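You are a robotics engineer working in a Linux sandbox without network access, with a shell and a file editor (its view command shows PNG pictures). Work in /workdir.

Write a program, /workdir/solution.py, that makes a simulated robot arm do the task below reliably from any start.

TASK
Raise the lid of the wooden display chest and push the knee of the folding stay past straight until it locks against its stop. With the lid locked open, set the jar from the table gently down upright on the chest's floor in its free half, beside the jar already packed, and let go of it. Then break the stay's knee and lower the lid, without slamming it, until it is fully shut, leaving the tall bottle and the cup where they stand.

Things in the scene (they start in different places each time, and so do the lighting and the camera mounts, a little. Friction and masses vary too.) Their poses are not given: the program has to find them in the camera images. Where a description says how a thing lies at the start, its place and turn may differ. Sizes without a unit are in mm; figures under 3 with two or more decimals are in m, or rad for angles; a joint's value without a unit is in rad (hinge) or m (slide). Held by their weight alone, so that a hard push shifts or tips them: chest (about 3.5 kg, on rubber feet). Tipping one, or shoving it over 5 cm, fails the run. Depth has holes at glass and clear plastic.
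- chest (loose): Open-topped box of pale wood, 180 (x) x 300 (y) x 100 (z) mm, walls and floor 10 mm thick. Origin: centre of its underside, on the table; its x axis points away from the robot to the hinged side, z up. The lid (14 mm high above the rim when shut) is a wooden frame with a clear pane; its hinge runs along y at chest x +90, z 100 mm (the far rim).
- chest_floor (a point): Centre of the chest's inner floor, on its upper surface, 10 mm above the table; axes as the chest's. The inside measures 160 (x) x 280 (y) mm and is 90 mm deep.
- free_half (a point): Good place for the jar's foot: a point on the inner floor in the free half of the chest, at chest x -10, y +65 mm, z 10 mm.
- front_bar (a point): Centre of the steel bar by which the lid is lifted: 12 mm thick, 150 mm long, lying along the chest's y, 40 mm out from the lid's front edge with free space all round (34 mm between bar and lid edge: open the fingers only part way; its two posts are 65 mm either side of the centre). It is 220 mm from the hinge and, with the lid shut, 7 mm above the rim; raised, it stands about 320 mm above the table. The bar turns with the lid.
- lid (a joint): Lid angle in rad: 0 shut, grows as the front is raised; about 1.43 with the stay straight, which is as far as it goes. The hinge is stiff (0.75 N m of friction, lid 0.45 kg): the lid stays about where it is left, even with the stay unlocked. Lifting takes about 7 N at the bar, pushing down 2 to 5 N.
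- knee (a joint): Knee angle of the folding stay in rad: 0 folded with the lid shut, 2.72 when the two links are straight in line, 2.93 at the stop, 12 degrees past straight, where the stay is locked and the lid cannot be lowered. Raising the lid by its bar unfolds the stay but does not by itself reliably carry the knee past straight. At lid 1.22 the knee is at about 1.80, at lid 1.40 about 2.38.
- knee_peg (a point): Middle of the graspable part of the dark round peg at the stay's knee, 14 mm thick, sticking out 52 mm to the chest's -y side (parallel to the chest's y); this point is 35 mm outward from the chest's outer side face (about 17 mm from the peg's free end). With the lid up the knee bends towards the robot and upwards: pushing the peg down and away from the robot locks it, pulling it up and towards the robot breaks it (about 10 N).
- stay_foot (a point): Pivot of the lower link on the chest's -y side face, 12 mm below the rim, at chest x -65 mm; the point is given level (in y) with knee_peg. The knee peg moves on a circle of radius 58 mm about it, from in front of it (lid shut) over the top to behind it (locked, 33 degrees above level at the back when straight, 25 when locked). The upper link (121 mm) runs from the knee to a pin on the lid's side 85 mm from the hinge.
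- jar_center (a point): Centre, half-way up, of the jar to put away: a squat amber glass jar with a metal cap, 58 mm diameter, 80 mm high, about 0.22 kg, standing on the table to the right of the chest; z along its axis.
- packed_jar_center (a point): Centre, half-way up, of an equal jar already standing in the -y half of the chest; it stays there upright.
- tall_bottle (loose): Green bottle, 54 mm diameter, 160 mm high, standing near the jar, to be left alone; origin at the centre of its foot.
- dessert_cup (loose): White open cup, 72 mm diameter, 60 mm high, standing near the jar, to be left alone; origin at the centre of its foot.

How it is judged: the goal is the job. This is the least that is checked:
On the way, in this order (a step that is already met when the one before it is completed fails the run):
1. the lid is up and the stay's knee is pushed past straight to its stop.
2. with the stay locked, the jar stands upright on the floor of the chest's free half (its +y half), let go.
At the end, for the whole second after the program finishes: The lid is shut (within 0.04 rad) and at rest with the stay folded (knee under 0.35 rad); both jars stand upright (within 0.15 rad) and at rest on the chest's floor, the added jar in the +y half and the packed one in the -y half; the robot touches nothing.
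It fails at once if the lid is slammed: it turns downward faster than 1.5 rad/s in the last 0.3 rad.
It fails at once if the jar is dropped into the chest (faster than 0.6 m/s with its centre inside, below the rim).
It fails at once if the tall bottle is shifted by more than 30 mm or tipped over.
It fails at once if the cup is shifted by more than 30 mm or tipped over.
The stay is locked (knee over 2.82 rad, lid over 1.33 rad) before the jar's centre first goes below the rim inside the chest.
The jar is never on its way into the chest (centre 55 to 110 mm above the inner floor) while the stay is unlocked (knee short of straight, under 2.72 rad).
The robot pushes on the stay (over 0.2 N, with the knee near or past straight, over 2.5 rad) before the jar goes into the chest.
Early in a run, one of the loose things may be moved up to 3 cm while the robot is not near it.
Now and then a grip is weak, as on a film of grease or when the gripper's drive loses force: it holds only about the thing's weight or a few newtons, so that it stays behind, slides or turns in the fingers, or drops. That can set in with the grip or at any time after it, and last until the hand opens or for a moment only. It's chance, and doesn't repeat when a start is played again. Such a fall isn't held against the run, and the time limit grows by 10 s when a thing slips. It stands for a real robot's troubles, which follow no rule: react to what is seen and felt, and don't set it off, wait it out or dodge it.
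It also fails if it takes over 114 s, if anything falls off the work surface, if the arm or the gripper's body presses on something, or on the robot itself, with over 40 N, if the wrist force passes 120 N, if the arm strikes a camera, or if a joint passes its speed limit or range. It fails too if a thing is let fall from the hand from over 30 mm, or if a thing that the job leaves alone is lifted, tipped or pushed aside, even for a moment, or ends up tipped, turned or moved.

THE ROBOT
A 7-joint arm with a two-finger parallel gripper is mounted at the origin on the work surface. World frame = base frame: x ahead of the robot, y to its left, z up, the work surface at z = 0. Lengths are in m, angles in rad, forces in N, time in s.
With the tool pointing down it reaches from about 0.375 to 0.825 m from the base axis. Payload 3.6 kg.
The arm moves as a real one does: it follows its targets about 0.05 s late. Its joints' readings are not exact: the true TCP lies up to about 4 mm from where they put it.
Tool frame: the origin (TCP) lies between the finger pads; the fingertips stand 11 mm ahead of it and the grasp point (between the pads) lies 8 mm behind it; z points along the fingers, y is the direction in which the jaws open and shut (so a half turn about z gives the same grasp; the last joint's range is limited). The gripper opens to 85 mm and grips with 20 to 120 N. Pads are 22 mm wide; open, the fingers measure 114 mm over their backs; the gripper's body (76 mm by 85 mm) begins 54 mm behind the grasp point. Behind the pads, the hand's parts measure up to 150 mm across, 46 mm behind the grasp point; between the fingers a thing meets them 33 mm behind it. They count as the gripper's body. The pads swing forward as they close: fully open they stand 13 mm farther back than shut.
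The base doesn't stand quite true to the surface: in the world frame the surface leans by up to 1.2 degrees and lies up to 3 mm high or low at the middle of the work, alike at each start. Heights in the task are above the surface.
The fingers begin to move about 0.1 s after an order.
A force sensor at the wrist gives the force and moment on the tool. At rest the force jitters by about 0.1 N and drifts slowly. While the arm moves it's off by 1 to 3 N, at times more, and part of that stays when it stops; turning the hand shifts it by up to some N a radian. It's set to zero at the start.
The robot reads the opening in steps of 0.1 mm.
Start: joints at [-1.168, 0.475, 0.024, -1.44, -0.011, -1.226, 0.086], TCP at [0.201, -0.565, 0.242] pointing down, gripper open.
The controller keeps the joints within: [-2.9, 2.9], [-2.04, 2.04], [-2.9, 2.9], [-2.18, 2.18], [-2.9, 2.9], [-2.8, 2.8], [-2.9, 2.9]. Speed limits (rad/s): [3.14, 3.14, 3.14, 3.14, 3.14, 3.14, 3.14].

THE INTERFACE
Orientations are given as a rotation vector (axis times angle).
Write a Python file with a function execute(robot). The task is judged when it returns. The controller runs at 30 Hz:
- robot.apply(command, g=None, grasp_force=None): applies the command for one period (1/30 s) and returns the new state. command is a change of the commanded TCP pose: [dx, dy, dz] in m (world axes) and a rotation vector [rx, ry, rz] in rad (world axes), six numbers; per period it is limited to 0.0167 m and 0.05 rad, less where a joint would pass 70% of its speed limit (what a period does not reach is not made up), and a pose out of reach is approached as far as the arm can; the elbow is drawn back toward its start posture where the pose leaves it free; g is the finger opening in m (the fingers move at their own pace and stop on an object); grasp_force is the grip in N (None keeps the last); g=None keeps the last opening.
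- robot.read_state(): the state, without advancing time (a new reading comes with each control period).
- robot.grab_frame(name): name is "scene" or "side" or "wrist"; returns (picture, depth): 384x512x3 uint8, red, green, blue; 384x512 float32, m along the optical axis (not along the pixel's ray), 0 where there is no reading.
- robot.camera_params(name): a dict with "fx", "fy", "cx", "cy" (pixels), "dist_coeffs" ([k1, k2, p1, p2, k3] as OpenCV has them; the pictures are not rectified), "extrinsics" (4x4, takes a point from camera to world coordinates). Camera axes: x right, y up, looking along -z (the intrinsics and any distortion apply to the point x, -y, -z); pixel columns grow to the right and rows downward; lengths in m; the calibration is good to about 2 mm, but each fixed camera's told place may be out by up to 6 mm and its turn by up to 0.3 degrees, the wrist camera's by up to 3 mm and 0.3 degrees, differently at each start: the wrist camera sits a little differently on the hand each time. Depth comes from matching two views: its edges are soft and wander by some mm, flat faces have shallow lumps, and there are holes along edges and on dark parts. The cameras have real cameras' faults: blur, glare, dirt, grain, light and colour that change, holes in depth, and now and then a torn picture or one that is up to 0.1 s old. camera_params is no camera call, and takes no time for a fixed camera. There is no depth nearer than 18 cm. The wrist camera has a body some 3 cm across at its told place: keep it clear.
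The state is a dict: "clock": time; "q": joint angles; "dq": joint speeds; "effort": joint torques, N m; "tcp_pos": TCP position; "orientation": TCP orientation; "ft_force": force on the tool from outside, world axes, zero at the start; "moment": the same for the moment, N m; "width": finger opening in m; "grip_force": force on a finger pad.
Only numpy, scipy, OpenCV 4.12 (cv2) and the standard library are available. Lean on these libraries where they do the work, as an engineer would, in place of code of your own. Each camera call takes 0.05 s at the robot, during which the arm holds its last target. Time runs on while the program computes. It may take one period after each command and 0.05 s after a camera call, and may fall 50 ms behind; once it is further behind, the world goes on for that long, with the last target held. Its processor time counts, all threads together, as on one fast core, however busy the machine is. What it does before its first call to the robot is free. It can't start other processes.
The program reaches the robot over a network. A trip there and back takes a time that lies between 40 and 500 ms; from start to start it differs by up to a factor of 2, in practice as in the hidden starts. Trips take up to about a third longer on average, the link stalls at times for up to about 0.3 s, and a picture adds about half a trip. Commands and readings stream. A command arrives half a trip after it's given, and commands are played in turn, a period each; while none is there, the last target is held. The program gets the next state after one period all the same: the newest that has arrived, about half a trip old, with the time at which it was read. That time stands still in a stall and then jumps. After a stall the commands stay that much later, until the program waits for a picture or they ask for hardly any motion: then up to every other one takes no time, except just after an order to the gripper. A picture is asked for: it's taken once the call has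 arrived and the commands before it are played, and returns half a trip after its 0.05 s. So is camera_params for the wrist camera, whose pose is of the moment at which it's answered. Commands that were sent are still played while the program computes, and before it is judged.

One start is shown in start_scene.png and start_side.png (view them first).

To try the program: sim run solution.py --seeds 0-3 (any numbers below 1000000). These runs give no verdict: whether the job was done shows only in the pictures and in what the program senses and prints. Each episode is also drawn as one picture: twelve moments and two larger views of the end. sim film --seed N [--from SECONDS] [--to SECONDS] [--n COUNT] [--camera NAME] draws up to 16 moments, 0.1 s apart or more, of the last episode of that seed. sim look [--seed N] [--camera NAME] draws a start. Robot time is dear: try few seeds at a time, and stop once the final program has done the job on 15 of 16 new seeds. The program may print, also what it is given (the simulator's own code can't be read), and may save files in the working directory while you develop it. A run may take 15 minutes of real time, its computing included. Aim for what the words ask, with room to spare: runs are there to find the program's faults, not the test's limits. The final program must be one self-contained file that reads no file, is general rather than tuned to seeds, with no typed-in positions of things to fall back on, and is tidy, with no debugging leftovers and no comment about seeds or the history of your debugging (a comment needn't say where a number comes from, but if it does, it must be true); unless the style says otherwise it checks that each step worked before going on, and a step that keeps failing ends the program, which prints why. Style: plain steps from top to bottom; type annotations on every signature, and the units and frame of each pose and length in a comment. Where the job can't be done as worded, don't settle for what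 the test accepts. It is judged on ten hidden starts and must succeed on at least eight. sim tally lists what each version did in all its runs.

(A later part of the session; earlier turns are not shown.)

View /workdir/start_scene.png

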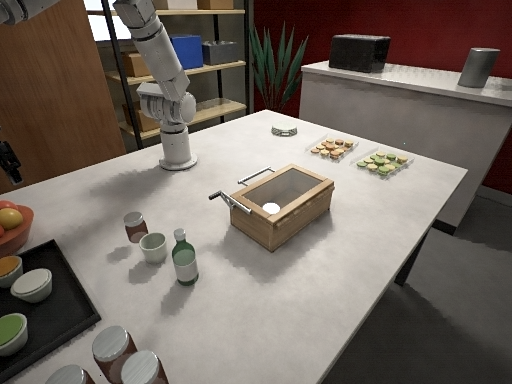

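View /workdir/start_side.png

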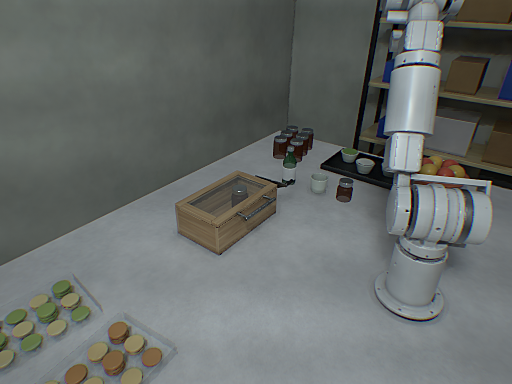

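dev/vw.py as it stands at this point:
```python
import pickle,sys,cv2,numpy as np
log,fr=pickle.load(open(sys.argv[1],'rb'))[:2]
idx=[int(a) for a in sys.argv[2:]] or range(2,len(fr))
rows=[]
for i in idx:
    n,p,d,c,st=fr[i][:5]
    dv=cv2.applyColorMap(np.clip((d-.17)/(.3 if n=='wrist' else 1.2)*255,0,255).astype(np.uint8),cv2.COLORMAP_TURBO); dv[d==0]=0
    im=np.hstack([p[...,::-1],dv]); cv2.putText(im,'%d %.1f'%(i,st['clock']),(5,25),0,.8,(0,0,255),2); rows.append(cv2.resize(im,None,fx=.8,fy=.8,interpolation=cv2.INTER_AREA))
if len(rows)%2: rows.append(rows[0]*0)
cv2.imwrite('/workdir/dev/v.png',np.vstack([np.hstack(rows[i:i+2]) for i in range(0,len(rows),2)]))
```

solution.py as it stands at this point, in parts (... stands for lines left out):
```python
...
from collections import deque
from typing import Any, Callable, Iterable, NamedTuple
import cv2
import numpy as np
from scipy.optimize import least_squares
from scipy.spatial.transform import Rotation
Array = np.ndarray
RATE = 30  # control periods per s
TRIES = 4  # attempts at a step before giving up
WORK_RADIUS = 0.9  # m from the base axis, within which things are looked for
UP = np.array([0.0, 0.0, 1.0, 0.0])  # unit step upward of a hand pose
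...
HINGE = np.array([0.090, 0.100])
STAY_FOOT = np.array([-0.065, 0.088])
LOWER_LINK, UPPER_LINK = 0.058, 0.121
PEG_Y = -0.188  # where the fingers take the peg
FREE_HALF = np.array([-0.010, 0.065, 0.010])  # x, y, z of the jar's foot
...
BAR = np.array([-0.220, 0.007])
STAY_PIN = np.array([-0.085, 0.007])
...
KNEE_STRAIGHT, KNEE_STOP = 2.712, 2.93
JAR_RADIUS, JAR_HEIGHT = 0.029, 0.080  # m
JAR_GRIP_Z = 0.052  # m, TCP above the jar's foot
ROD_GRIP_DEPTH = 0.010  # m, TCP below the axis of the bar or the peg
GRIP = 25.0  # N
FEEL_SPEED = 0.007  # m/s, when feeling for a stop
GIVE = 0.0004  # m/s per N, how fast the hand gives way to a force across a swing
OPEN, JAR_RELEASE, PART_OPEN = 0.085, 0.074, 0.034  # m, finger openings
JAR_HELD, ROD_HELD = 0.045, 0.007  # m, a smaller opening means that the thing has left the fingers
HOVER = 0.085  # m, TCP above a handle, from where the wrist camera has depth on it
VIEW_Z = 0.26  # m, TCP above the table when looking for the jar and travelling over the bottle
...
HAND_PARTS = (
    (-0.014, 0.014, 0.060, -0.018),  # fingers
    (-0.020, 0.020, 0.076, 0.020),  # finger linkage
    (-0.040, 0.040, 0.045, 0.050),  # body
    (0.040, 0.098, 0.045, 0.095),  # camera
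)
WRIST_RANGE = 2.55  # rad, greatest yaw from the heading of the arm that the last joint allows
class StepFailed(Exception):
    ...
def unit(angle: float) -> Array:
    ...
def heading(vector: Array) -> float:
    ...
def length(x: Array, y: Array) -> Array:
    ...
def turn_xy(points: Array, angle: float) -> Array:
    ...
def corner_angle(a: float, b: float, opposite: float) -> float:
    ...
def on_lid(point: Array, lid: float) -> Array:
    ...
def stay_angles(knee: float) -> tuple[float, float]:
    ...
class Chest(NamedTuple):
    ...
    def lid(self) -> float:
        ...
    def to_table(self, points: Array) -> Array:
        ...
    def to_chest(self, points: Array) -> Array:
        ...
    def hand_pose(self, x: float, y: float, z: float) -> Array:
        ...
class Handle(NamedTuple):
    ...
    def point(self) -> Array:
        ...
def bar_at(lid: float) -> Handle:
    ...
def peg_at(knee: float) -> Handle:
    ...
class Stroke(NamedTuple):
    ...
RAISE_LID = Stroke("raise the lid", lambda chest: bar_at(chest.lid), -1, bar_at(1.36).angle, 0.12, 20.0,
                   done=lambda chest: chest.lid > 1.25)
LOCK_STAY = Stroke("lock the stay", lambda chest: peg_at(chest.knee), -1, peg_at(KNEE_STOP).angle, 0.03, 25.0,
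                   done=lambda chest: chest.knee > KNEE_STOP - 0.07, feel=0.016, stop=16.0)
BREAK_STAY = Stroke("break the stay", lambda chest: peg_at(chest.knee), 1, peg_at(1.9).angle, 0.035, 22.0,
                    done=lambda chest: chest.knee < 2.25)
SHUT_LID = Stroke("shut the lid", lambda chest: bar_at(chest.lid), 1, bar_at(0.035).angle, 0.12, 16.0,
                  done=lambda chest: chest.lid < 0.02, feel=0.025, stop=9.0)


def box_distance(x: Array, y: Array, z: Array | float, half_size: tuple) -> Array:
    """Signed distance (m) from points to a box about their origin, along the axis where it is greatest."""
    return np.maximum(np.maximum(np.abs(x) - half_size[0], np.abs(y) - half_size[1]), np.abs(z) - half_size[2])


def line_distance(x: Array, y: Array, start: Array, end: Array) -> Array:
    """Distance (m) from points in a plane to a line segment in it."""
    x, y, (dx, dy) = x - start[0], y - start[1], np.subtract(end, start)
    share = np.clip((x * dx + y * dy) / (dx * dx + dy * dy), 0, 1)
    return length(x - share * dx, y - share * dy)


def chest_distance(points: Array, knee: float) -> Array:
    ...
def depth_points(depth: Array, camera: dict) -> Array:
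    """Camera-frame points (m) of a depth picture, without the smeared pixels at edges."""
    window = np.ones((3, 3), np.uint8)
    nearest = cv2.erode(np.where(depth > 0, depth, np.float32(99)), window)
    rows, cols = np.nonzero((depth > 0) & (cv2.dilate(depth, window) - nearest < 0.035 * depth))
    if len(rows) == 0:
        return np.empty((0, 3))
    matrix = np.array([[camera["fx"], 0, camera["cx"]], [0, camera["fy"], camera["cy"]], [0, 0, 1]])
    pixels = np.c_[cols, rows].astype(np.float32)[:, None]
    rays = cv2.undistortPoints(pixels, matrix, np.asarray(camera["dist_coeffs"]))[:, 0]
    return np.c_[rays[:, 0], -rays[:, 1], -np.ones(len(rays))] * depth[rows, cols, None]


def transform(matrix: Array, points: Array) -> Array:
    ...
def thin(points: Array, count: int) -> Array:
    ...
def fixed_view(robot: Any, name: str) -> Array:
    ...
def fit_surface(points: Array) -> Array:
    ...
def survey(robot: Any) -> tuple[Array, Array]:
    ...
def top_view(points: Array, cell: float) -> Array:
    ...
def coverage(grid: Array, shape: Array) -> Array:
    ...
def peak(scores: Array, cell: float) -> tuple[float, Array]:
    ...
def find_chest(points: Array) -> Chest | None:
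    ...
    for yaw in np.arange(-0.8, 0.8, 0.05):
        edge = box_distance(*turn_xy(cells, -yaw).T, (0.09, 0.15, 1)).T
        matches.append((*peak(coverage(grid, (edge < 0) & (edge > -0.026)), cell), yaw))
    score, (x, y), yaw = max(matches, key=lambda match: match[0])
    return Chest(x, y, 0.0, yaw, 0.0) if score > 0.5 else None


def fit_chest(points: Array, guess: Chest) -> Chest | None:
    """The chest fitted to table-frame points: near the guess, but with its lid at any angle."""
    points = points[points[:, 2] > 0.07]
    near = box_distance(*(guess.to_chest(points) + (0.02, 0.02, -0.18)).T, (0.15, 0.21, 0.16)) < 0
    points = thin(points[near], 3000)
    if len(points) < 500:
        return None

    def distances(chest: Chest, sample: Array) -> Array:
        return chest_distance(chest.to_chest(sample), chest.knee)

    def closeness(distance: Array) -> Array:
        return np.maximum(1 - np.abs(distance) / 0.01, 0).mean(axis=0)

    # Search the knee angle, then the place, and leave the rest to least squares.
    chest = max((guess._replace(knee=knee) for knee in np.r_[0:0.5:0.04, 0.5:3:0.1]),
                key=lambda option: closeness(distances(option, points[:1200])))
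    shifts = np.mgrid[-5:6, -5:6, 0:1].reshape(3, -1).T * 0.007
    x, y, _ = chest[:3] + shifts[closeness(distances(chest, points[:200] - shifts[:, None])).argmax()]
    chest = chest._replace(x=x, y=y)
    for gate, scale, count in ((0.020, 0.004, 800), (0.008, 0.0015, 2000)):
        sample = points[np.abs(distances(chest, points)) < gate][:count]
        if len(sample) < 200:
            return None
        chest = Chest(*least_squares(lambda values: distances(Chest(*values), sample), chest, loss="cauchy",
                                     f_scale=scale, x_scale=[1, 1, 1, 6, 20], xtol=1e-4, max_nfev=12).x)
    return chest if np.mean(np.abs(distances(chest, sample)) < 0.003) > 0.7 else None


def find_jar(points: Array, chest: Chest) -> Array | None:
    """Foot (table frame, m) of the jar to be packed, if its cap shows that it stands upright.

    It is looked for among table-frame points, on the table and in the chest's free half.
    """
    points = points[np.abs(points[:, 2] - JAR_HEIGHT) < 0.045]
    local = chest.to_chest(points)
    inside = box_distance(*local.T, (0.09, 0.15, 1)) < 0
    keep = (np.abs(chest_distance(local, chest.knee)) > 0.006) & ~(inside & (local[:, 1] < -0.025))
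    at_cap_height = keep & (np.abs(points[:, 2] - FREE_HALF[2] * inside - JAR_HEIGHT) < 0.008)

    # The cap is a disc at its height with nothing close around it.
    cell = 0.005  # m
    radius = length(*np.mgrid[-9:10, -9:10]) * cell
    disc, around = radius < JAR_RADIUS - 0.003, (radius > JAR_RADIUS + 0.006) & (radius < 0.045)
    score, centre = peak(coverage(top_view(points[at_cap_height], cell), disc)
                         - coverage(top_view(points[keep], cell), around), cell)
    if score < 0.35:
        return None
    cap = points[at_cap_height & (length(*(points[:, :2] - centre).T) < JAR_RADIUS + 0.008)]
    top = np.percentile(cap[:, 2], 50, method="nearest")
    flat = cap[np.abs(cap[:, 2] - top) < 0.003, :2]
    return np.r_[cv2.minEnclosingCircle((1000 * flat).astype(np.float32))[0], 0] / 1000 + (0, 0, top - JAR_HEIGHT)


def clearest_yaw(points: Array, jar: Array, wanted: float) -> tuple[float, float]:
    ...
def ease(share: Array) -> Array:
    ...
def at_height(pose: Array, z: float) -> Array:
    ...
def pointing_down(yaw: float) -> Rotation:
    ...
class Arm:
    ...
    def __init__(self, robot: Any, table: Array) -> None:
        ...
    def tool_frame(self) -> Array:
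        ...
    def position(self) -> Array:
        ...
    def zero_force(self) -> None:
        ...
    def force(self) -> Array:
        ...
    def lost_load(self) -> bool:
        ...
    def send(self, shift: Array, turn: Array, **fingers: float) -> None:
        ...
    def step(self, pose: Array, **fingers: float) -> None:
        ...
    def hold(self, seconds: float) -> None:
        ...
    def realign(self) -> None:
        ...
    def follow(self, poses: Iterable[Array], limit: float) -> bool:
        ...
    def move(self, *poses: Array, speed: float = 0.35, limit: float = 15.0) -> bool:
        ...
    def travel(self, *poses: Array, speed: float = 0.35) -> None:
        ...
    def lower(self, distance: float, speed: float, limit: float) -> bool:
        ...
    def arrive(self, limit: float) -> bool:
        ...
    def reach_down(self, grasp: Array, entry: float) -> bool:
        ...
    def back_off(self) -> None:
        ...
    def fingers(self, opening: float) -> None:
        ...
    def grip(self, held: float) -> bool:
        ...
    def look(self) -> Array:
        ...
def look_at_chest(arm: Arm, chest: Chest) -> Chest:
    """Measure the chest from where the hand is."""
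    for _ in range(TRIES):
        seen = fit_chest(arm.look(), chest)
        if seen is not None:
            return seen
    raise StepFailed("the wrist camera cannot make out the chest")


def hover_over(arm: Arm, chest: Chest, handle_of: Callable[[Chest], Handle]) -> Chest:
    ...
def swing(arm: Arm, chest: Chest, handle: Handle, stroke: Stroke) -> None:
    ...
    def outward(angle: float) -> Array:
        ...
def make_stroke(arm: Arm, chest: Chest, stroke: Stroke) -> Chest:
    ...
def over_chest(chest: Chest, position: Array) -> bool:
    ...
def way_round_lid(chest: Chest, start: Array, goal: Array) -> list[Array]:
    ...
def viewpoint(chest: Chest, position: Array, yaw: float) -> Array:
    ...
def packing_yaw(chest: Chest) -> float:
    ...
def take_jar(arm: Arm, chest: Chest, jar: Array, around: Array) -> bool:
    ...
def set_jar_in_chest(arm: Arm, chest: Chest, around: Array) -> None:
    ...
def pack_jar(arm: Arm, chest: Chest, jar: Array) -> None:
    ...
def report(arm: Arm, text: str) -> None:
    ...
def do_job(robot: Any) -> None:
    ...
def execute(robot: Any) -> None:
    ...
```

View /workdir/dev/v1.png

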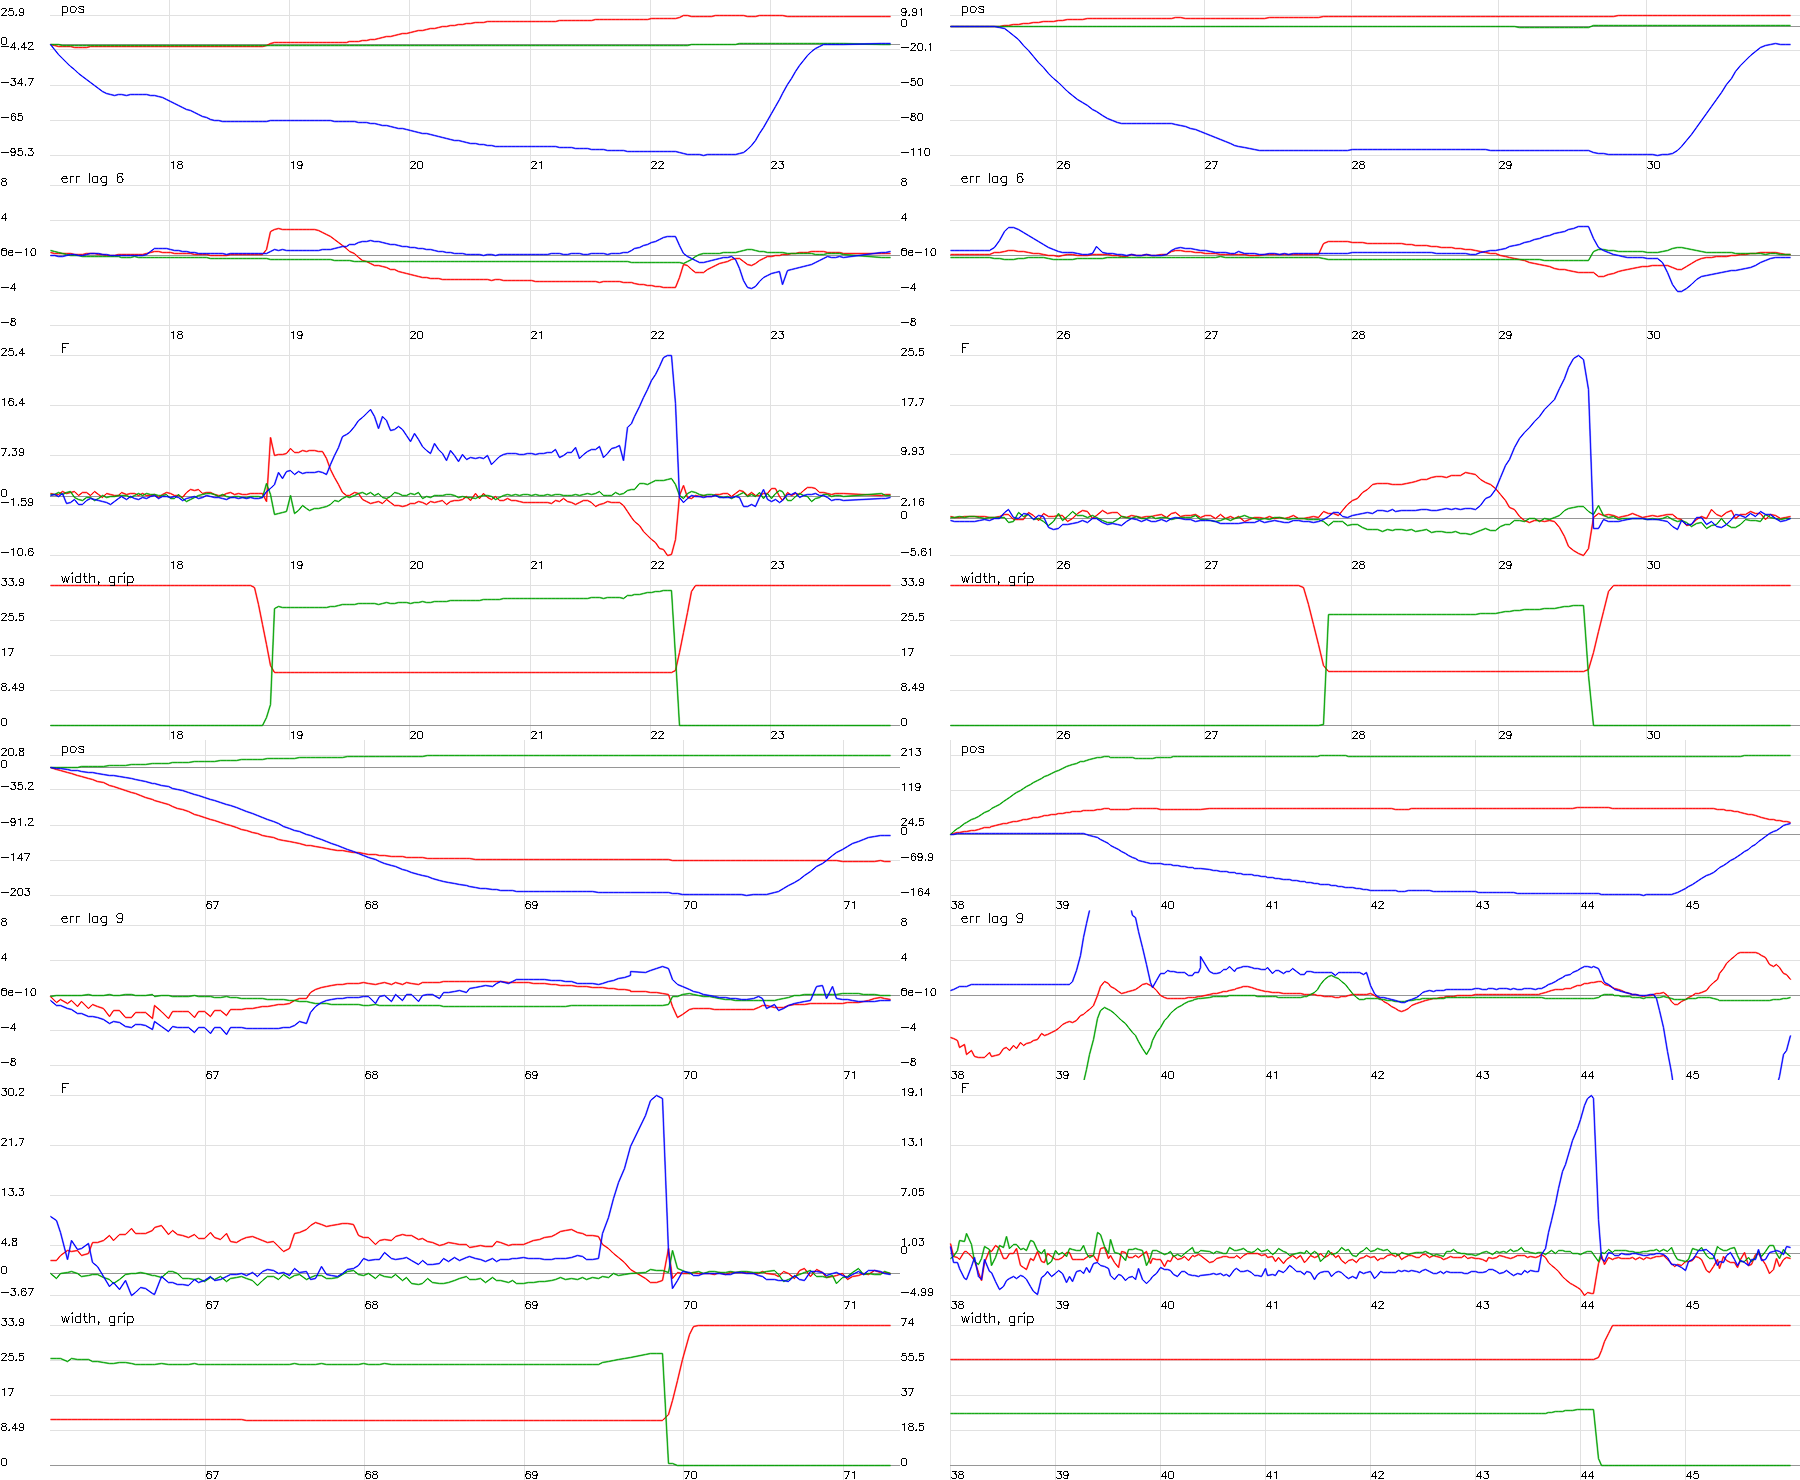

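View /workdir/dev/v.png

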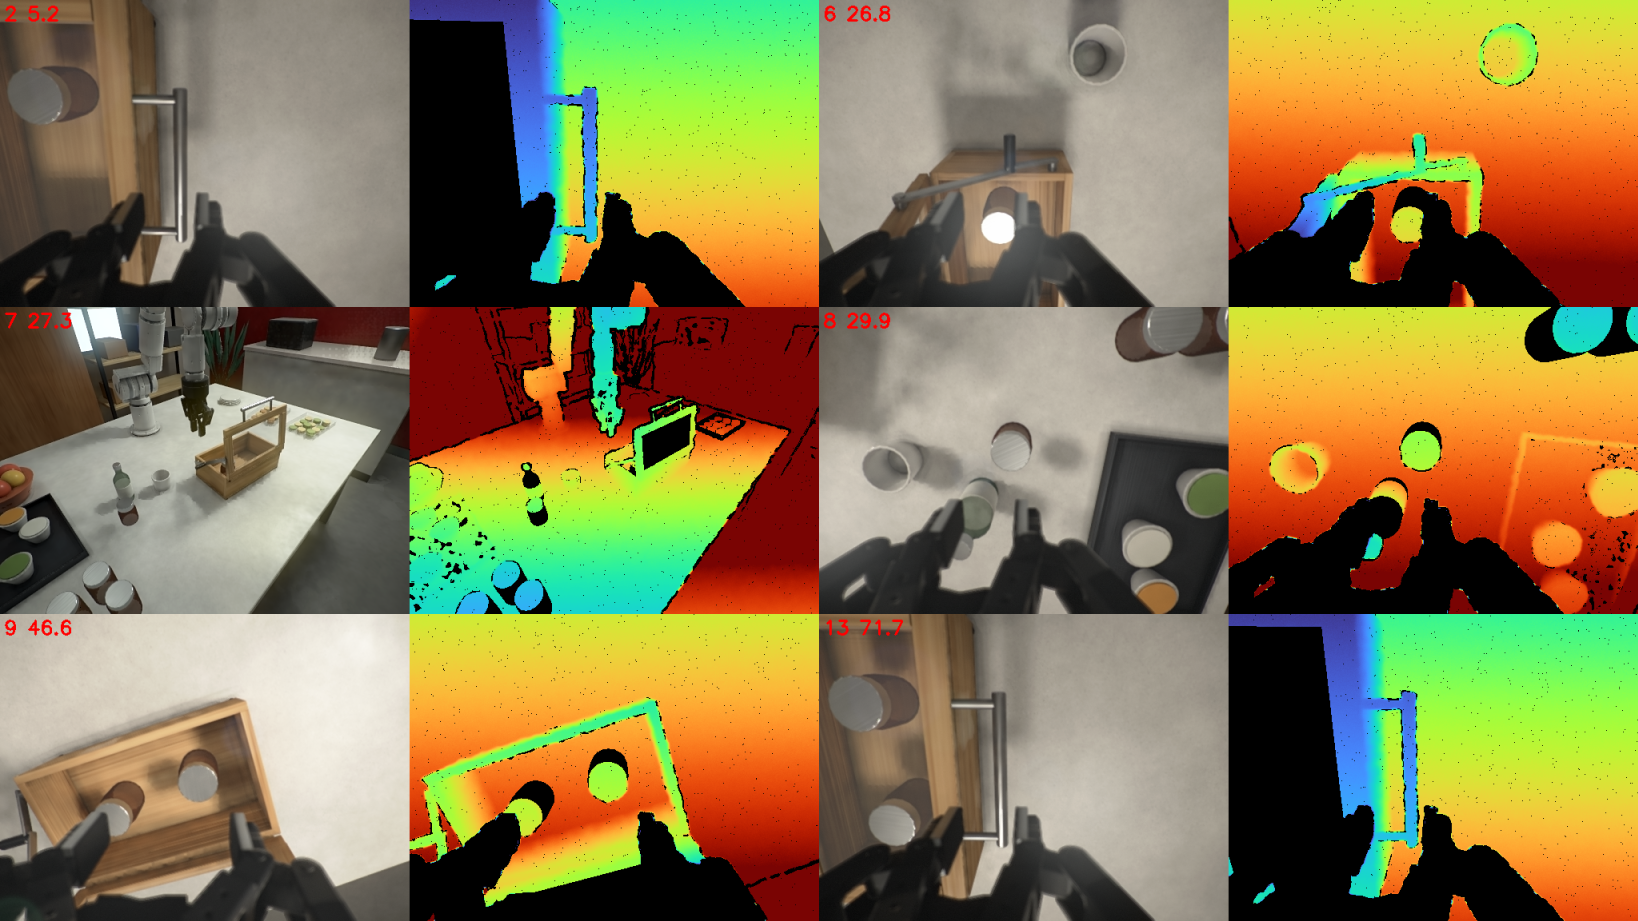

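```bash
cd /workdir/dev && cat > rp.py <<'E'
import sys,pickle,glob,time,numpy as np,cv2
from scipy.spatial.transform import Rotation as R
sys.path.insert(0,'/workdir'); import solution as S
np.set_printoptions(precision=4,suppress=True,linewidth=170)
class Fake:
    def __init__(s,fr): s.f={f[0]:f for f in fr[::-1]}
    def camera_params(s,n): return s.f[n][3]
    def grab_frame(s,n): return s.f[n][1:3]
def TF(st):
    T=np.eye(4);T[:3,:3]=R.from_rotvec(st['orientation']).as_matrix();T[:3,3]=st['tcp_pos'];return T
class Run:
    def __init__(s,f):
        s.log,s.fr=pickle.load(open(f,'rb')); s.T,s.P=S.survey(Fake(s.fr)); s.chest=S.find_chest(s.P); s.Ti=np.linalg.inv(s.T)
    def pts(s,i):
        n,p,d,c,st,st0=s.fr[i]
        E=TF(st)@np.linalg.inv(TF(st0))@c['extrinsics'] if n=='wrist' else c['extrinsics']
        return S.transform(s.Ti@E,S.depth_points(d,c))
    def tcp(s,i): return (s.Ti@TF(s.fr[i][4]))[:3,3]
def side(P,c,x0=-160,z0=60,k=3,H=420,W=800):
    L=c.to_chest(P)*1e3; im=np.zeros((H,W,3),np.uint8)
    m=(L[:,1]>-210)&(L[:,1]<160); L=L[m]
    col=np.where((L[:,1]<-170)[:,None],(0,0,255),np.where((L[:,1]<-153)[:,None],(0,255,255),(200,120,60)))
    o=np.argsort(-L[:,1]); L=L[o]; col=col[o]
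    u=((L[:,0]-x0)*k).astype(int); v=(H-(L[:,2]-z0)*k).astype(int); m=(u>=0)&(u<W)&(v>=0)&(v<H); im[v[m],u[m]]=col[m]
    f=lambda p:(int((p[0]*1e3-x0)*k),int(H-(p[1]*1e3-z0)*k)); pg=S.peg_at(c.knee).point[::2]
    cv2.circle(im,f(pg),7*k,(0,255,0)); cv2.line(im,f(pg),f(S.STAY_FOOT),(0,255,0)); cv2.line(im,f(pg),f(S.on_lid(S.STAY_PIN,c.lid)),(0,255,0))
    cv2.rectangle(im,f((-.09,0)),f((.09,.1)),(0,255,0)); cv2.circle(im,f(S.on_lid(S.BAR,c.lid)),6*k,(0,255,0))
    cv2.polylines(im,[np.array([f(S.on_lid(np.array(p),c.lid)) for p in ((-1e-6,0),(-.18,0),(-.18,.014),(0,.014))])],True,(0,255,0))
    cv2.putText(im,str(np.array(c)),(5,15),0,.5,(255,255,255)); return im
E
cat > t6.py <<'E'
from rp import *
ims=[]
r=Run('logs/7324361.pkl'); c=r.chest
for i in range(2,8):
    P=r.pts(i); c=S.fit_chest(P,c); print(i,r.fr[i][4]['clock'],np.array(c))
    if i in(5,6): ims.append(side(P,c))
r=Run('logs/7315495.pkl'); c=r.chest
for i in (2,13):
    P=r.pts(i); c=S.fit_chest(P,c); print(i,np.array(c),c.lid); ims.append(side(P,c))
    L=c._replace(z=0).to_chest(P)
    print('table',S.fit_surface(L[L[:,2]<.02]),'front top',np.median(L[(abs(L[:,0]+.077)<.008)&(abs(L[:,1]+.03)<.06)&(L[:,2]>.1),2]),np.median(L[(abs(L[:,0]+.13)<.003)&(abs(L[:,1])<.05)&(L[:,2]>.1),2]),'tbl',np.median(L[(abs(L[:,0]+.17)<.02)&(abs(L[:,1])<.05)&(L[:,2]<.02),2]))
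cv2.imwrite('v.png',np.vstack([np.hstack(ims[:2]),np.hstack(ims[2:])]))
P=r.pts(8); j=S.find_jar(P,c._replace(knee=2.93)); d=P-j; m=(np.hypot(d[:,0],d[:,1])>.041)&(np.hypot(d[:,0],d[:,1])<.075)&(P[:,2]>.03); print(m.sum(),np.histogram(P[m,2],np.arange(0,.3,.02))[0])
A=r.pts(7);A=A[A[:,2]<.23]
for X in (P,A,P[P[:,2]<.175]): print(S.clearest_yaw(X,j,0))
E
OPENBLAS_NUM_THREADS=1 python3 t6.py
```

View /workdir/dev/v.png

```text
2 4.6083 [0.6068 0.021  0.0164 0.0274 0.004 ]
3 13.7583 [0.6142 0.022  0.015  0.0249 2.0933]
4 16.3417 [0.6053 0.023  0.0104 0.0334 2.1028]
5 23.8917 [0.6066 0.0223 0.0041 0.0283 2.6327]
6 25.2417 [0.6061 0.0225 0.0038 0.0272 2.9325]
7 31.2917 [0.6066 0.0225 0.0041 0.0242 2.9285]
2 [ 0.603   0.058   0.0002 -0.1256  0.0098] 0.009509928093152042
table [-0.0094 -0.0058  0.0019] front top 0.11546266772227767 0.11548258845573624 tbl 0.0034723852591391213
13 [ 0.6003  0.0603 -0.001  -0.1357  0.0137] 0.01474835914769454
table [-0.0103 -0.0054  0.0016] front top 0.1152452790139431 0.1152485089729389 tbl 0.003317121408599799
4 [0 0 0 0 0 0 0 0 0 0 0 4 0 0]
(np.float64(-1.2120674559731097), np.float64(0.00148463944807215))
(np.float64(-0.012067455973108543), np.float64(0.027779633552504547))
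(np.float64(-0.012067455973108543), np.float64(0.027832812588256144))
```

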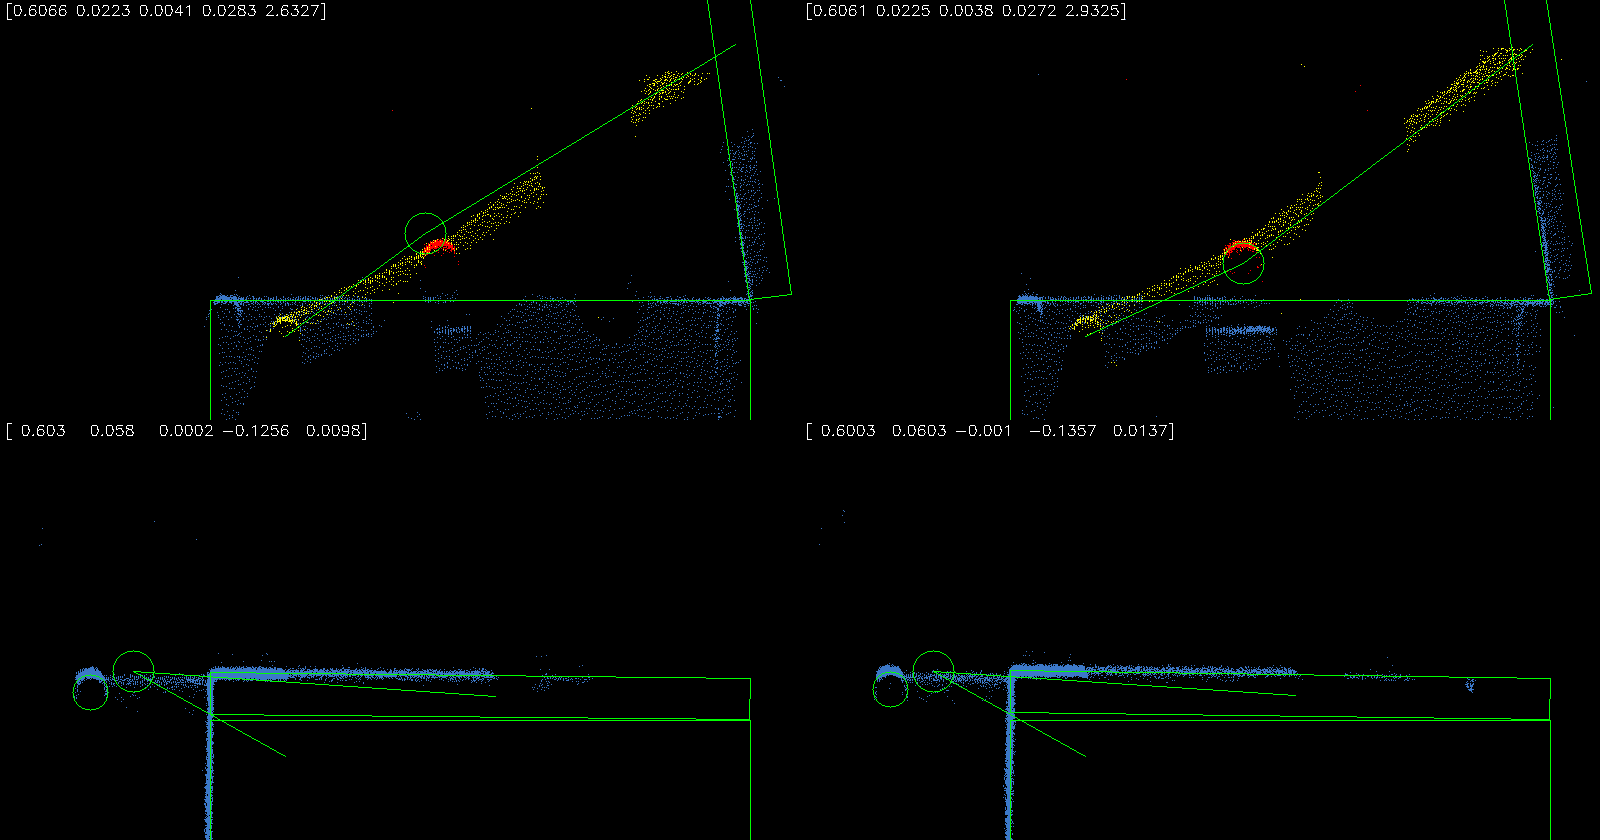

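```bash
cd /workdir/dev && cat > t7.py <<'E'
from rp import *
for f in sys.argv[1:]:
    r=Run(f); c=r.chest; print(f,r.T[2])
    for i in range(2,len(r.fr)):
        if r.fr[i][0]!='wrist': continue
        P=r.pts(i); c2=S.fit_chest(P,c); c=c2 or c; t=r.tcp(i); pl=S.fit_surface((P-[t[0],t[1],0])[P[:,2]<.035])
        print(i,'%.1f'%r.fr[i][4]['clock'],t,c2 and np.array(c2),'table',pl)
E
OPENBLAS_NUM_THREADS=1 python3 t7.py logs/7324361.pkl logs/7315495.pkl logs/7317344.pkl logs/7312557.pkl; python3 vw.py logs/7324361.pkl 2 3 4 5
```

View /workdir/dev/v.png

```text
logs/7324361.pkl [ 0.0213 -0.0044  0.9998 -0.0094]
2 4.6 [0.474  0.0089 0.1944] [0.6068 0.021  0.0164 0.0274 0.004 ] table [-0.0025  0.0044  0.0044]
3 13.8 [0.6584 0.0208 0.4204] [0.6142 0.022  0.015  0.0249 2.0933] table [-0.0044  0.004   0.0046]
4 16.3 [ 0.584  -0.1677  0.2387] [0.6053 0.023  0.0104 0.0334 2.1028] table [-0.0045  0.0063  0.0029]
5 23.9 [ 0.6045 -0.165   0.2038] [0.6066 0.0223 0.0041 0.0283 2.6327] table [-0.0035  0.0054  0.0037]
6 25.2 [ 0.5938 -0.1661  0.2115] [0.6061 0.0225 0.0038 0.0272 2.9325] table [-0.0042  0.0056  0.0033]
7 31.3 [ 0.6026 -0.1657  0.1967] [0.6066 0.0225 0.0041 0.0242 2.9285] table [-0.0036  0.0058  0.0036]
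8 32.7 [ 0.6027 -0.1657  0.2606] [0.6062 0.0224 0.0042 0.0272 2.9246] table [-0.0042  0.0055  0.0035]
10 37.2 [ 0.4987 -0.271   0.2605] [0.5958 0.0295 0.0039 0.0562 2.9689] table [-0.0048  0.0057  0.0036]
11 50.3 [0.5589 0.0839 0.2595] [0.6059 0.0246 0.0043 0.0241 2.8253] table [-0.0053  0.0014  0.0046]
12 56.0 [ 0.5985 -0.1666  0.2003] [0.6069 0.0228 0.0049 0.0245 2.935 ] table [-0.0021  0.0066  0.0042]
13 62.7 [ 0.5684 -0.1663  0.2304] [0.6038 0.0235 0.0039 0.0027 2.0296] table [-0.004   0.0058  0.0034]
14 65.3 [0.6454 0.0206 0.4038] [0.6021 0.0235 0.0038 0.0082 2.0119] table [-0.0048  0.0039  0.0044]
15 74.3 [0.4749 0.0245 0.2   ] [0.6032 0.0224 0.0009 0.0076 0.0119] table [-0.0031  0.0044  0.0044]
logs/7315495.pkl [ 0.0239  0.0021  0.9997 -0.0107]
2 5.2 [0.4745 0.0676 0.1945] [ 0.603   0.058   0.0002 -0.1256  0.0098] table [-0.0103 -0.0046  0.0031]
3 14.2 [0.6534 0.0506 0.4058] [ 0.6007  0.0598  0.0033 -0.1198  2.1126] table [-0.0112 -0.0038  0.0036]
4 16.9 [ 0.5446 -0.1235  0.2261] [ 0.6026  0.0612  0.0022 -0.1244  2.1283] table [-0.0125 -0.0016  0.0025]
5 25.2 [ 0.5729 -0.1244  0.1931] [ 0.6029  0.0607  0.0031 -0.1202  2.9211] table [-0.0112 -0.0025  0.0032]
6 26.8 [ 0.5731 -0.1244  0.2605] [ 0.6026  0.0609  0.003  -0.1192  2.9076] table [-0.0116 -0.0022  0.0032]
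8 29.9 [ 0.5049 -0.3827  0.2598] None table [-0.0128 -0.0084  0.0046]
9 46.6 [0.565  0.1293 0.2602] [ 0.6049  0.0605  0.0021 -0.1236  2.8928] table [-0.0074 -0.0008  0.0027]
10 52.6 [ 0.5677 -0.1249  0.1997] [ 0.603   0.0611  0.0037 -0.1205  2.9233] table [-0.0099 -0.0012  0.0039]
11 59.7 [ 0.5382 -0.1204  0.2302] [ 0.6008  0.0611  0.0027 -0.135   2.0193] table [-0.0117 -0.0021  0.0032]
12 62.4 [0.6413 0.0528 0.4024] [ 0.5989  0.0601  0.0025 -0.1321  2.004 ] table [-0.0121 -0.0038  0.003 ]
13 71.7 [0.473  0.0787 0.1975] [ 0.6003  0.0603 -0.001  -0.1357  0.0137] table [-0.0111 -0.0042  0.0029]
logs/7317344.pkl [ 0.0194 -0.0002  0.9998 -0.0082]
2 5.8 [0.3717 0.25   0.1946] [0.5022 0.2782 0.0001 0.1394 0.0068] table [-0.0014 -0.0023  0.0014]
3 14.8 [0.5496 0.2848 0.4062] [0.4999 0.278  0.0018 0.1354 2.1508] table [-0.0026 -0.0024  0.0013]
4 17.6 [0.4931 0.0866 0.2236] [0.5017 0.2794 0.0013 0.1362 2.1392] table [-0.0042 -0.0009  0.0008]
5 25.3 [0.5179 0.0919 0.1937] [0.502  0.2792 0.0021 0.1374 2.9094] table [-0.003  -0.0011  0.0017]
6 26.9 [0.5177 0.0922 0.2603] [0.5018 0.2792 0.0018 0.1357 2.9067] table [-0.0035 -0.0008  0.0012]
8 29.7 [ 0.5374 -0.2673  0.2598] None table [-0.0072  0.0004  0.0014]
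9 43.4 [0.4477 0.336  0.2603] [0.5011 0.2753 0.0017 0.1358 2.8074] table [0.0369 0.0003 0.0061]
10 49.6 [0.515  0.0908 0.1992] [0.5018 0.2796 0.0026 0.1367 2.9132] table [-0.0024  0.001   0.002 ]
11 56.7 [0.4829 0.0872 0.2272] [0.5016 0.2791 0.002  0.1358 2.0018] table [-0.0032 -0.0008  0.0014]
12 59.3 [0.5408 0.2822 0.4014] [0.5    0.2765 0.0012 0.1293 2.0131] table [-0.0032 -0.0029  0.0007]
13 69.6 [0.3715 0.2613 0.1932] [ 0.5015  0.2775 -0.0005  0.1349  0.0091] table [-0.0017 -0.0026  0.0014]
logs/7312557.pkl [ 0.0179  0.0006  0.9998 -0.0074]
2 5.0 [0.435  0.0509 0.1945] [ 0.5702  0.0412 -0.0036 -0.1233  0.007 ] table [-0.0006 -0.0012 -0.0026]
3 13.6 [0.6193 0.0345 0.4032] [ 0.5672  0.0426 -0.0019 -0.1211  2.1435] table [-0.0019 -0.0011 -0.0033]
4 16.2 [ 0.5115 -0.1407  0.22  ] [ 0.5699  0.0441 -0.0019 -0.1211  2.1235] table [-0.0023  0.0012 -0.0031]
5 23.9 [ 0.5405 -0.1415  0.1902] [ 0.5698  0.0429 -0.0012 -0.1195  2.9035] table [-0.0014  0.0007 -0.0022]
6 25.4 [ 0.5402 -0.1414  0.2604] [ 0.5692  0.0428 -0.0018 -0.1178  2.9005] table [-0.0019  0.0006 -0.0028]
8 30.1 [ 0.594  -0.3059  0.2597] None table [-0.0026 -0.0003 -0.0024]
9 44.1 [0.5327 0.1125 0.2598] [ 0.5703  0.0422 -0.0021 -0.1213  2.8714] table [-0.0019 -0.0027 -0.0031]
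10 50.0 [ 0.5349 -0.1424  0.1963] [ 0.5699  0.0432 -0.0007 -0.1192  2.9144] table [-0.0002  0.002  -0.0018]
11 56.8 [ 0.5042 -0.1382  0.2246] [ 0.5682  0.0435 -0.0016 -0.139   2.0257] table [-0.0019  0.0008 -0.0028]
12 59.3 [0.6092 0.0356 0.3983] [ 0.5641  0.0436 -0.0025 -0.1326  2.0513] table [-0.0023 -0.0012 -0.0038]
13 68.4 [0.4395 0.0618 0.1924] [ 0.5674  0.0417 -0.0043 -0.1371  0.0095] table [-0.0009 -0.0009 -0.0027]
```

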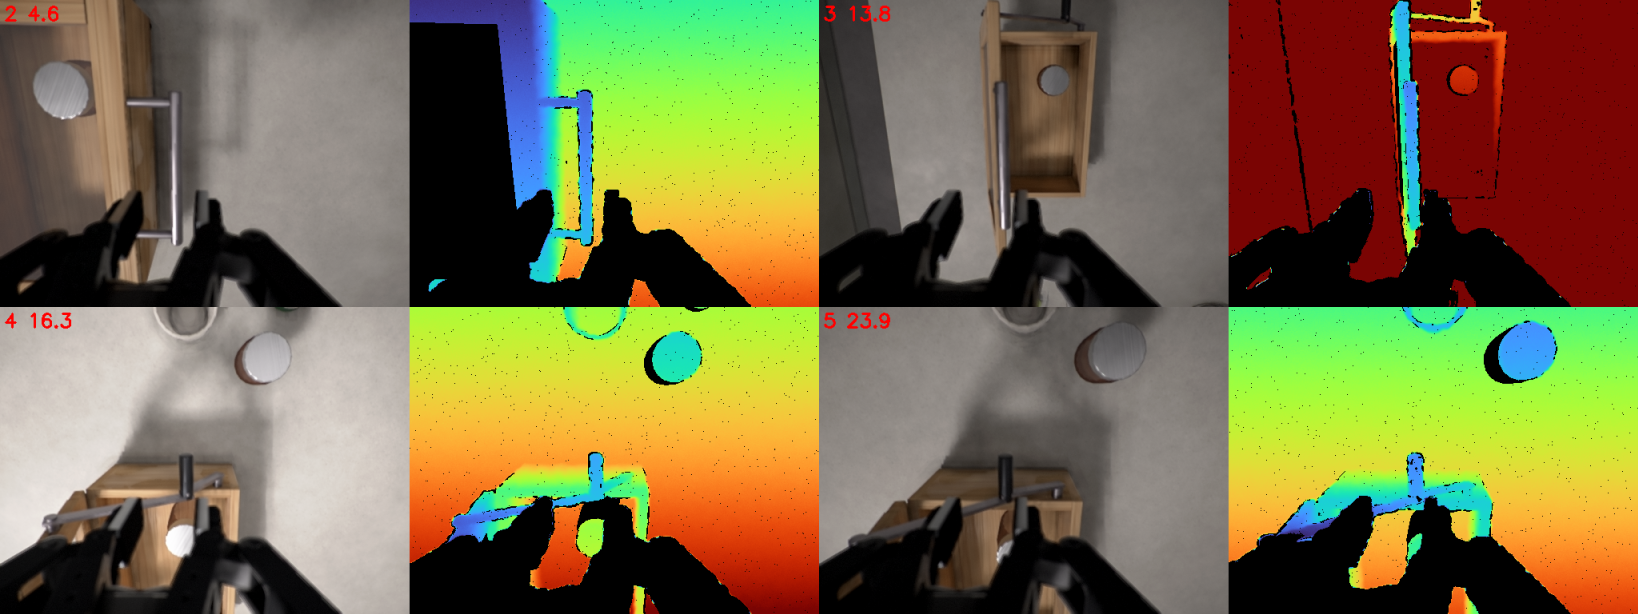

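```bash
cd /workdir && python3 - <<'E'
s=open('solution.py').read()
a=s.index('def fit_chest'); b=s.index('def find_jar')
s=s[:a]+'''def fit_chest(points: Array, guess: Chest, tcp: Array) -> Chest | None:
    """The chest fitted to a wrist view: near the guess, but with its lid at any angle.

    `points` and the `tcp` from which they were seen are in the table frame (m).
    """
    # Level the view about the TCP, and stand the chest on the surface as this view has it.
    points = thin(points, 40000)
    surface = points[(np.abs(points[:, 2]) < 0.02) & (footprint_distance(guess, points) > 0.02)]
    near = box_distance(*(guess.to_chest(points) + (0.02, 0.02, -0.205)).T, (0.15, 0.21, 0.135)) < 0
    if min(len(surface), near.sum()) < 500:
        return None
    a, b, c = fit_surface(surface - (*tcp[:2], 0))
    points = Rotation.from_rotvec([-b, a, 0]).apply(points[near][:3000] - tcp) + tcp
    chest = guess._replace(z=c)

    def distances(option: Chest, sample: Array) -> Array:
        """Signed distances (m) of table-frame points from a candidate chest."""
        return chest_distance(option.to_chest(sample), option.knee)

    def agreement(option: Chest, sample: Array) -> Array:
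        """Share of the points on a candidate's faces, less those that it would hide from above."""
        on_face = np.clip(1 - np.abs(distances(option, sample)) / 0.008, 0, 1)
        hidden = np.clip(-distances(option, sample + (0, 0, 0.006)) / 0.005, 0, 1)
        return np.mean(on_face - hidden, axis=0)

    def best_knee(option: Chest, knees: Array) -> Chest:
        """The candidate with that of the knee angles (rad) which fits best."""
        return max((option._replace(knee=knee) for knee in knees), key=lambda o: agreement(o, points[:1000]))

    def refined(option: Chest, tolerance: float, count: int) -> Chest:
        """The candidate after least squares on `count` points, discounting those over `tolerance` m off."""
        sample = points[:count]
        bounds = ([-1, -1, c - 0.005, -4, -0.04], [1, 1, c + 0.005, 4, 3.2])
        return Chest(*least_squares(lambda values: np.minimum(distances(Chest(*values), sample), 5 * tolerance),
                                    option, bounds=bounds, loss="cauchy", f_scale=tolerance,
                                    x_scale=[1, 1, 1, 6, 20], xtol=1e-4, max_nfev=12).x)

    # Search the knee angle and the place coarsely, then refine.
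    knees = np.arange(0, 3.05, 0.05)
    chest = best_knee(chest, knees)
    shifts = np.mgrid[-5:6, -5:6, 0:1].reshape(3, -1).T * 0.007
    x, y, _ = chest[:3] + shifts[agreement(chest, points[:200] - shifts[:, None]).argmax()]
    chest = refined(chest._replace(x=x, y=y), 0.004, 800)
    chest = best_knee(chest, [chest.knee, *knees[np.abs(knees - chest.knee) < 0.6]])
    chest = refined(chest, 0.0015, 2000)
    misses = np.abs(distances(chest, points))
    return chest if np.sum(misses < 0.003) > 0.8 * max(np.sum(misses < 0.015), 500) else None


'''+s[b:]
s=s.replace('''def line_distance(''','''def footprint_distance(chest: Chest, points: Array) -> Array:
    """How far (m) table-frame points lie outside the chest's footprint; negative over it."""
    return box_distance(*chest.to_chest(points).T, (0.09, 0.15, np.inf))


def line_distance(''',1)
s=s.replace("seen = fit_chest(arm.look(), chest)","seen = fit_chest(arm.look(), chest, arm.position())")
s=s.replace('''    rows, cols = np.nonzero((depth > 0) & (cv2.dilate(depth, window) - nearest < 0.035 * depth))''',
'''    supported = cv2.blur((depth > 0).astype(np.float32), (3, 3)) > 0.5
    rows, cols = np.nonzero((depth > 0) & supported & (cv2.dilate(depth, window) - nearest < 0.035 * depth))''')
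open('solution.py','w').write(s)
E
cd dev; sed -i 's/S.fit_chest(P,c)/S.fit_chest(P,c,r.tcp(i))/' t7.py; cat > t8.py <<'E'
from rp import *
rng=np.random.default_rng(1); bad=n=0; T=[]
for f in sys.argv[1:]:
    r=Run(f); c=r.chest
    for i in range(2,len(r.fr)):
        if r.fr[i][0]!='wrist': continue
        t=r.tcp(i); yaw=S.heading((r.Ti@TF(r.fr[i][4]))[:,0])
        if abs(yaw-c.yaw+np.pi/2)>0.15 or c.to_chest(t)[1]<-0.21: continue
        P=r.pts(i); c2=S.fit_chest(P,c,t)
        if c2 is None: print(f,i,'NONE'); continue
        c=c2; E=[]
        for k in range(8):
            a=rng.uniform(0,6.3); d=0.035 if i==2 else 0.01
            g=c._replace(x=c.x+d*np.cos(a),y=c.y+d*np.sin(a),yaw=c.yaw+rng.uniform(-1,1)*(0.12 if i==2 else 0.03),z=0.01)
            t0=time.process_time(); o=S.fit_chest(P,g,t); T.append(time.process_time()-t0); n+=1
            if o is None: E.append(np.full(5,9.)); bad+=1; continue
            E.append(np.abs(np.array(o)-c))
        print(f[-11:],i,np.array(c),'lid %.3f'%c.lid,np.max(E,0))
print(bad,n,np.mean(T))
E
OPENBLAS_NUM_THREADS=1 python3 t8.py logs/*.pkl
```

```text
6789587.pkl 2 [ 0.5617 -0.0094 -0.0006 -0.1428  0.0068] lid 0.005 [0.     0.     0.0001 0.0005 0.0002]
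6789587.pkl 3 [ 0.5586 -0.0074  0.0016 -0.1423  2.1254] lid 1.345 [0.0002 0.0001 0.     0.0005 0.0028]
6789587.pkl 4 [ 0.5618 -0.0068  0.0014 -0.1419  2.1183] lid 1.343 [0.0002 0.     0.     0.0009 0.0005]
6789587.pkl 5 [ 0.5616 -0.0084  0.0023 -0.1439  2.8766] lid 1.427 [0.     0.0001 0.     0.0001 0.0007]
6789587.pkl 10 [ 0.5616 -0.0074  0.002  -0.1445  2.883 ] lid 1.426 [0.0001 0.     0.     0.0003 0.0015]
6789587.pkl 11 [ 0.5595 -0.0075  0.0018 -0.1521  2.0037] lid 1.306 [0.0001 0.0001 0.     0.001  0.0017]
6789587.pkl 12 [ 0.5574 -0.0063  0.0011 -0.1556  2.0165] lid 1.311 [0.0001 0.0002 0.     0.0001 0.0013]
6789587.pkl 13 [ 0.5593 -0.0082 -0.0021 -0.1518  0.0147] lid 0.016 [0.     0.0001 0.0001 0.0003 0.0002]
7312557.pkl 2 [ 0.5702  0.0413 -0.0038 -0.1229  0.0074] lid 0.006 [0.     0.     0.0001 0.0007 0.0004]
7312557.pkl 3 [ 0.5676  0.043  -0.0021 -0.1194  2.1411] lid 1.350 [0.0002 0.0002 0.     0.0019 0.0039]
7312557.pkl 4 [ 0.57    0.0439 -0.002  -0.121   2.1258] lid 1.345 [0.0001 0.0001 0.     0.0006 0.0008]
7312557.pkl 5 [ 0.5697  0.0427 -0.0013 -0.1195  2.9063] lid 1.424 [9. 9. 9. 9. 9.]
7312557.pkl 6 [ 0.5694  0.0427 -0.0019 -0.119   2.9044] lid 1.424 [0.0001 0.     0.     0.0001 0.0002]
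7312557.pkl 10 [ 0.5699  0.0429 -0.001  -0.119   2.91  ] lid 1.424 [0.0002 0.0001 0.     0.0005 0.0013]
7312557.pkl 11 [ 0.5683  0.0434 -0.0017 -0.1385  2.0216] lid 1.313 [0.0001 0.0001 0.     0.0004 0.0002]
7312557.pkl 12 [ 0.5649  0.0437 -0.0027 -0.1353  2.0437] lid 1.320 [0.0002 0.0001 0.     0.0004 0.002 ]
7312557.pkl 13 [ 0.5674  0.0416 -0.0046 -0.1368  0.0105] lid 0.010 [0.     0.     0.0001 0.0004 0.0002]
7315495.pkl 2 [ 0.6039  0.0582  0.0008 -0.1241  0.0078] lid 0.007 [0.0001 0.0001 0.0001 0.0006 0.0002]
7315495.pkl 3 [ 0.6042  0.061   0.0027 -0.1235  2.0938] lid 1.336 [0.     0.0001 0.     0.0007 0.0009]
7315495.pkl 4 [ 0.6043  0.0615  0.0027 -0.1261  2.1319] lid 1.347 [0.0002 0.     0.     0.0003 0.0028]
7315495.pkl 5 [ 0.604   0.061   0.0031 -0.1209  2.9227] lid 1.422 [0.0001 0.0001 0.     0.0003 0.0008]
7315495.pkl 6 [ 0.6046  0.0612  0.0032 -0.1234  2.9177] lid 1.423 [0.0001 0.     0.     0.0007 0.0007]
7315495.pkl 10 [ 0.6041  0.0613  0.0038 -0.1208  2.9202] lid 1.422 [0.0001 0.     0.     0.0001 0.0003]
7315495.pkl 11 [ 0.6026  0.0614  0.0033 -0.1379  2.026 ] lid 1.314 [0.0002 0.0001 0.     0.0011 0.0003]
7315495.pkl 12 [ 0.6022  0.0615  0.0021 -0.1328  1.9907] lid 1.302 [0.     0.0001 0.     0.0005 0.0004]
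7315495.pkl 13 [ 0.6013  0.0607  0.0004 -0.1347  0.0084] lid 0.008 [0.     0.     0.     0.0002 0.0001]
7317344.pkl 2 [0.5022 0.2784 0.0003 0.1397 0.0065] lid 0.005 [0.     0.     0.0001 0.0002 0.0003]
7317344.pkl 3 [0.5007 0.2786 0.0019 0.1356 2.1412] lid 1.350 [0.0001 0.     0.     0.0009 0.0029]
7317344.pkl 4 [0.5021 0.2795 0.0015 0.135  2.1431] lid 1.351 [0.0001 0.0001 0.     0.0008 0.0004]
7317344.pkl 5 [0.5023 0.2792 0.0023 0.1367 2.9106] lid 1.424 [0.0104 0.0039 0.     0.0703 0.0006]
7317344.pkl 6 [0.5023 0.2793 0.002  0.1351 2.9104] lid 1.424 [0.0001 0.     0.     0.0004 0.0006]
7317344.pkl 10 [0.502  0.2795 0.0026 0.1367 2.9145] lid 1.423 [9. 9. 9. 9. 9.]
7317344.pkl 11 [0.5019 0.2791 0.0022 0.1363 2.001 ] lid 1.305 [0.0002 0.0001 0.     0.0014 0.0007]
7317344.pkl 12 [0.5008 0.2775 0.0013 0.1303 2.0072] lid 1.308 [0.0001 0.0001 0.     0.     0.0009]
7317344.pkl 13 [ 0.5016  0.2775 -0.0006  0.1354  0.0097] lid 0.009 [0.     0.     0.0001 0.0002 0.0005]
7324361.pkl 2 [0.607  0.0208 0.0024 0.0271 0.0075] lid 0.006 [0.0001 0.     0.0001 0.0003 0.0005]
7324361.pkl 3 [0.6066 0.0204 0.0041 0.0224 2.1428] lid 1.350 [0.0083 0.0002 0.0013 0.0051 0.1158]
7324361.pkl 4 [0.6073 0.0224 0.0031 0.0268 2.1611] lid 1.356 [0.0001 0.     0.     0.0002 0.0005]
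7324361.pkl 5 [0.6064 0.0216 0.0038 0.0287 2.9182] lid 1.423 [0.     0.0001 0.     0.0001 0.0003]
7324361.pkl 6 [0.6063 0.0217 0.0035 0.028  2.9221] lid 1.422 [0.0001 0.0001 0.     0.0004 0.0005]
7324361.pkl 7 [0.6068 0.0219 0.0039 0.0245 2.9217] lid 1.422 [0.01   0.0051 0.     0.071  0.0089]
7324361.pkl 8 [0.6065 0.0215 0.0038 0.028  2.92  ] lid 1.423 [0.     0.     0.     0.0002 0.0002]
7324361.pkl 12 [0.6072 0.022  0.0045 0.0252 2.9227] lid 1.422 [9. 9. 9. 9. 9.]
7324361.pkl 13 [0.604  0.0226 0.0036 0.0053 2.0176] lid 1.311 [0.0001 0.     0.     0.0006 0.0003]
7324361.pkl 14 [0.6034 0.0222 0.004  0.0066 2.0024] lid 1.306 [0.     0.0001 0.     0.0004 0.0001]
7324361.pkl 15 [0.6036 0.022  0.0021 0.0077 0.0088] lid 0.008 [0.     0.     0.0001 0.0005 0.0002]
3 368 0.1572475286711956
```

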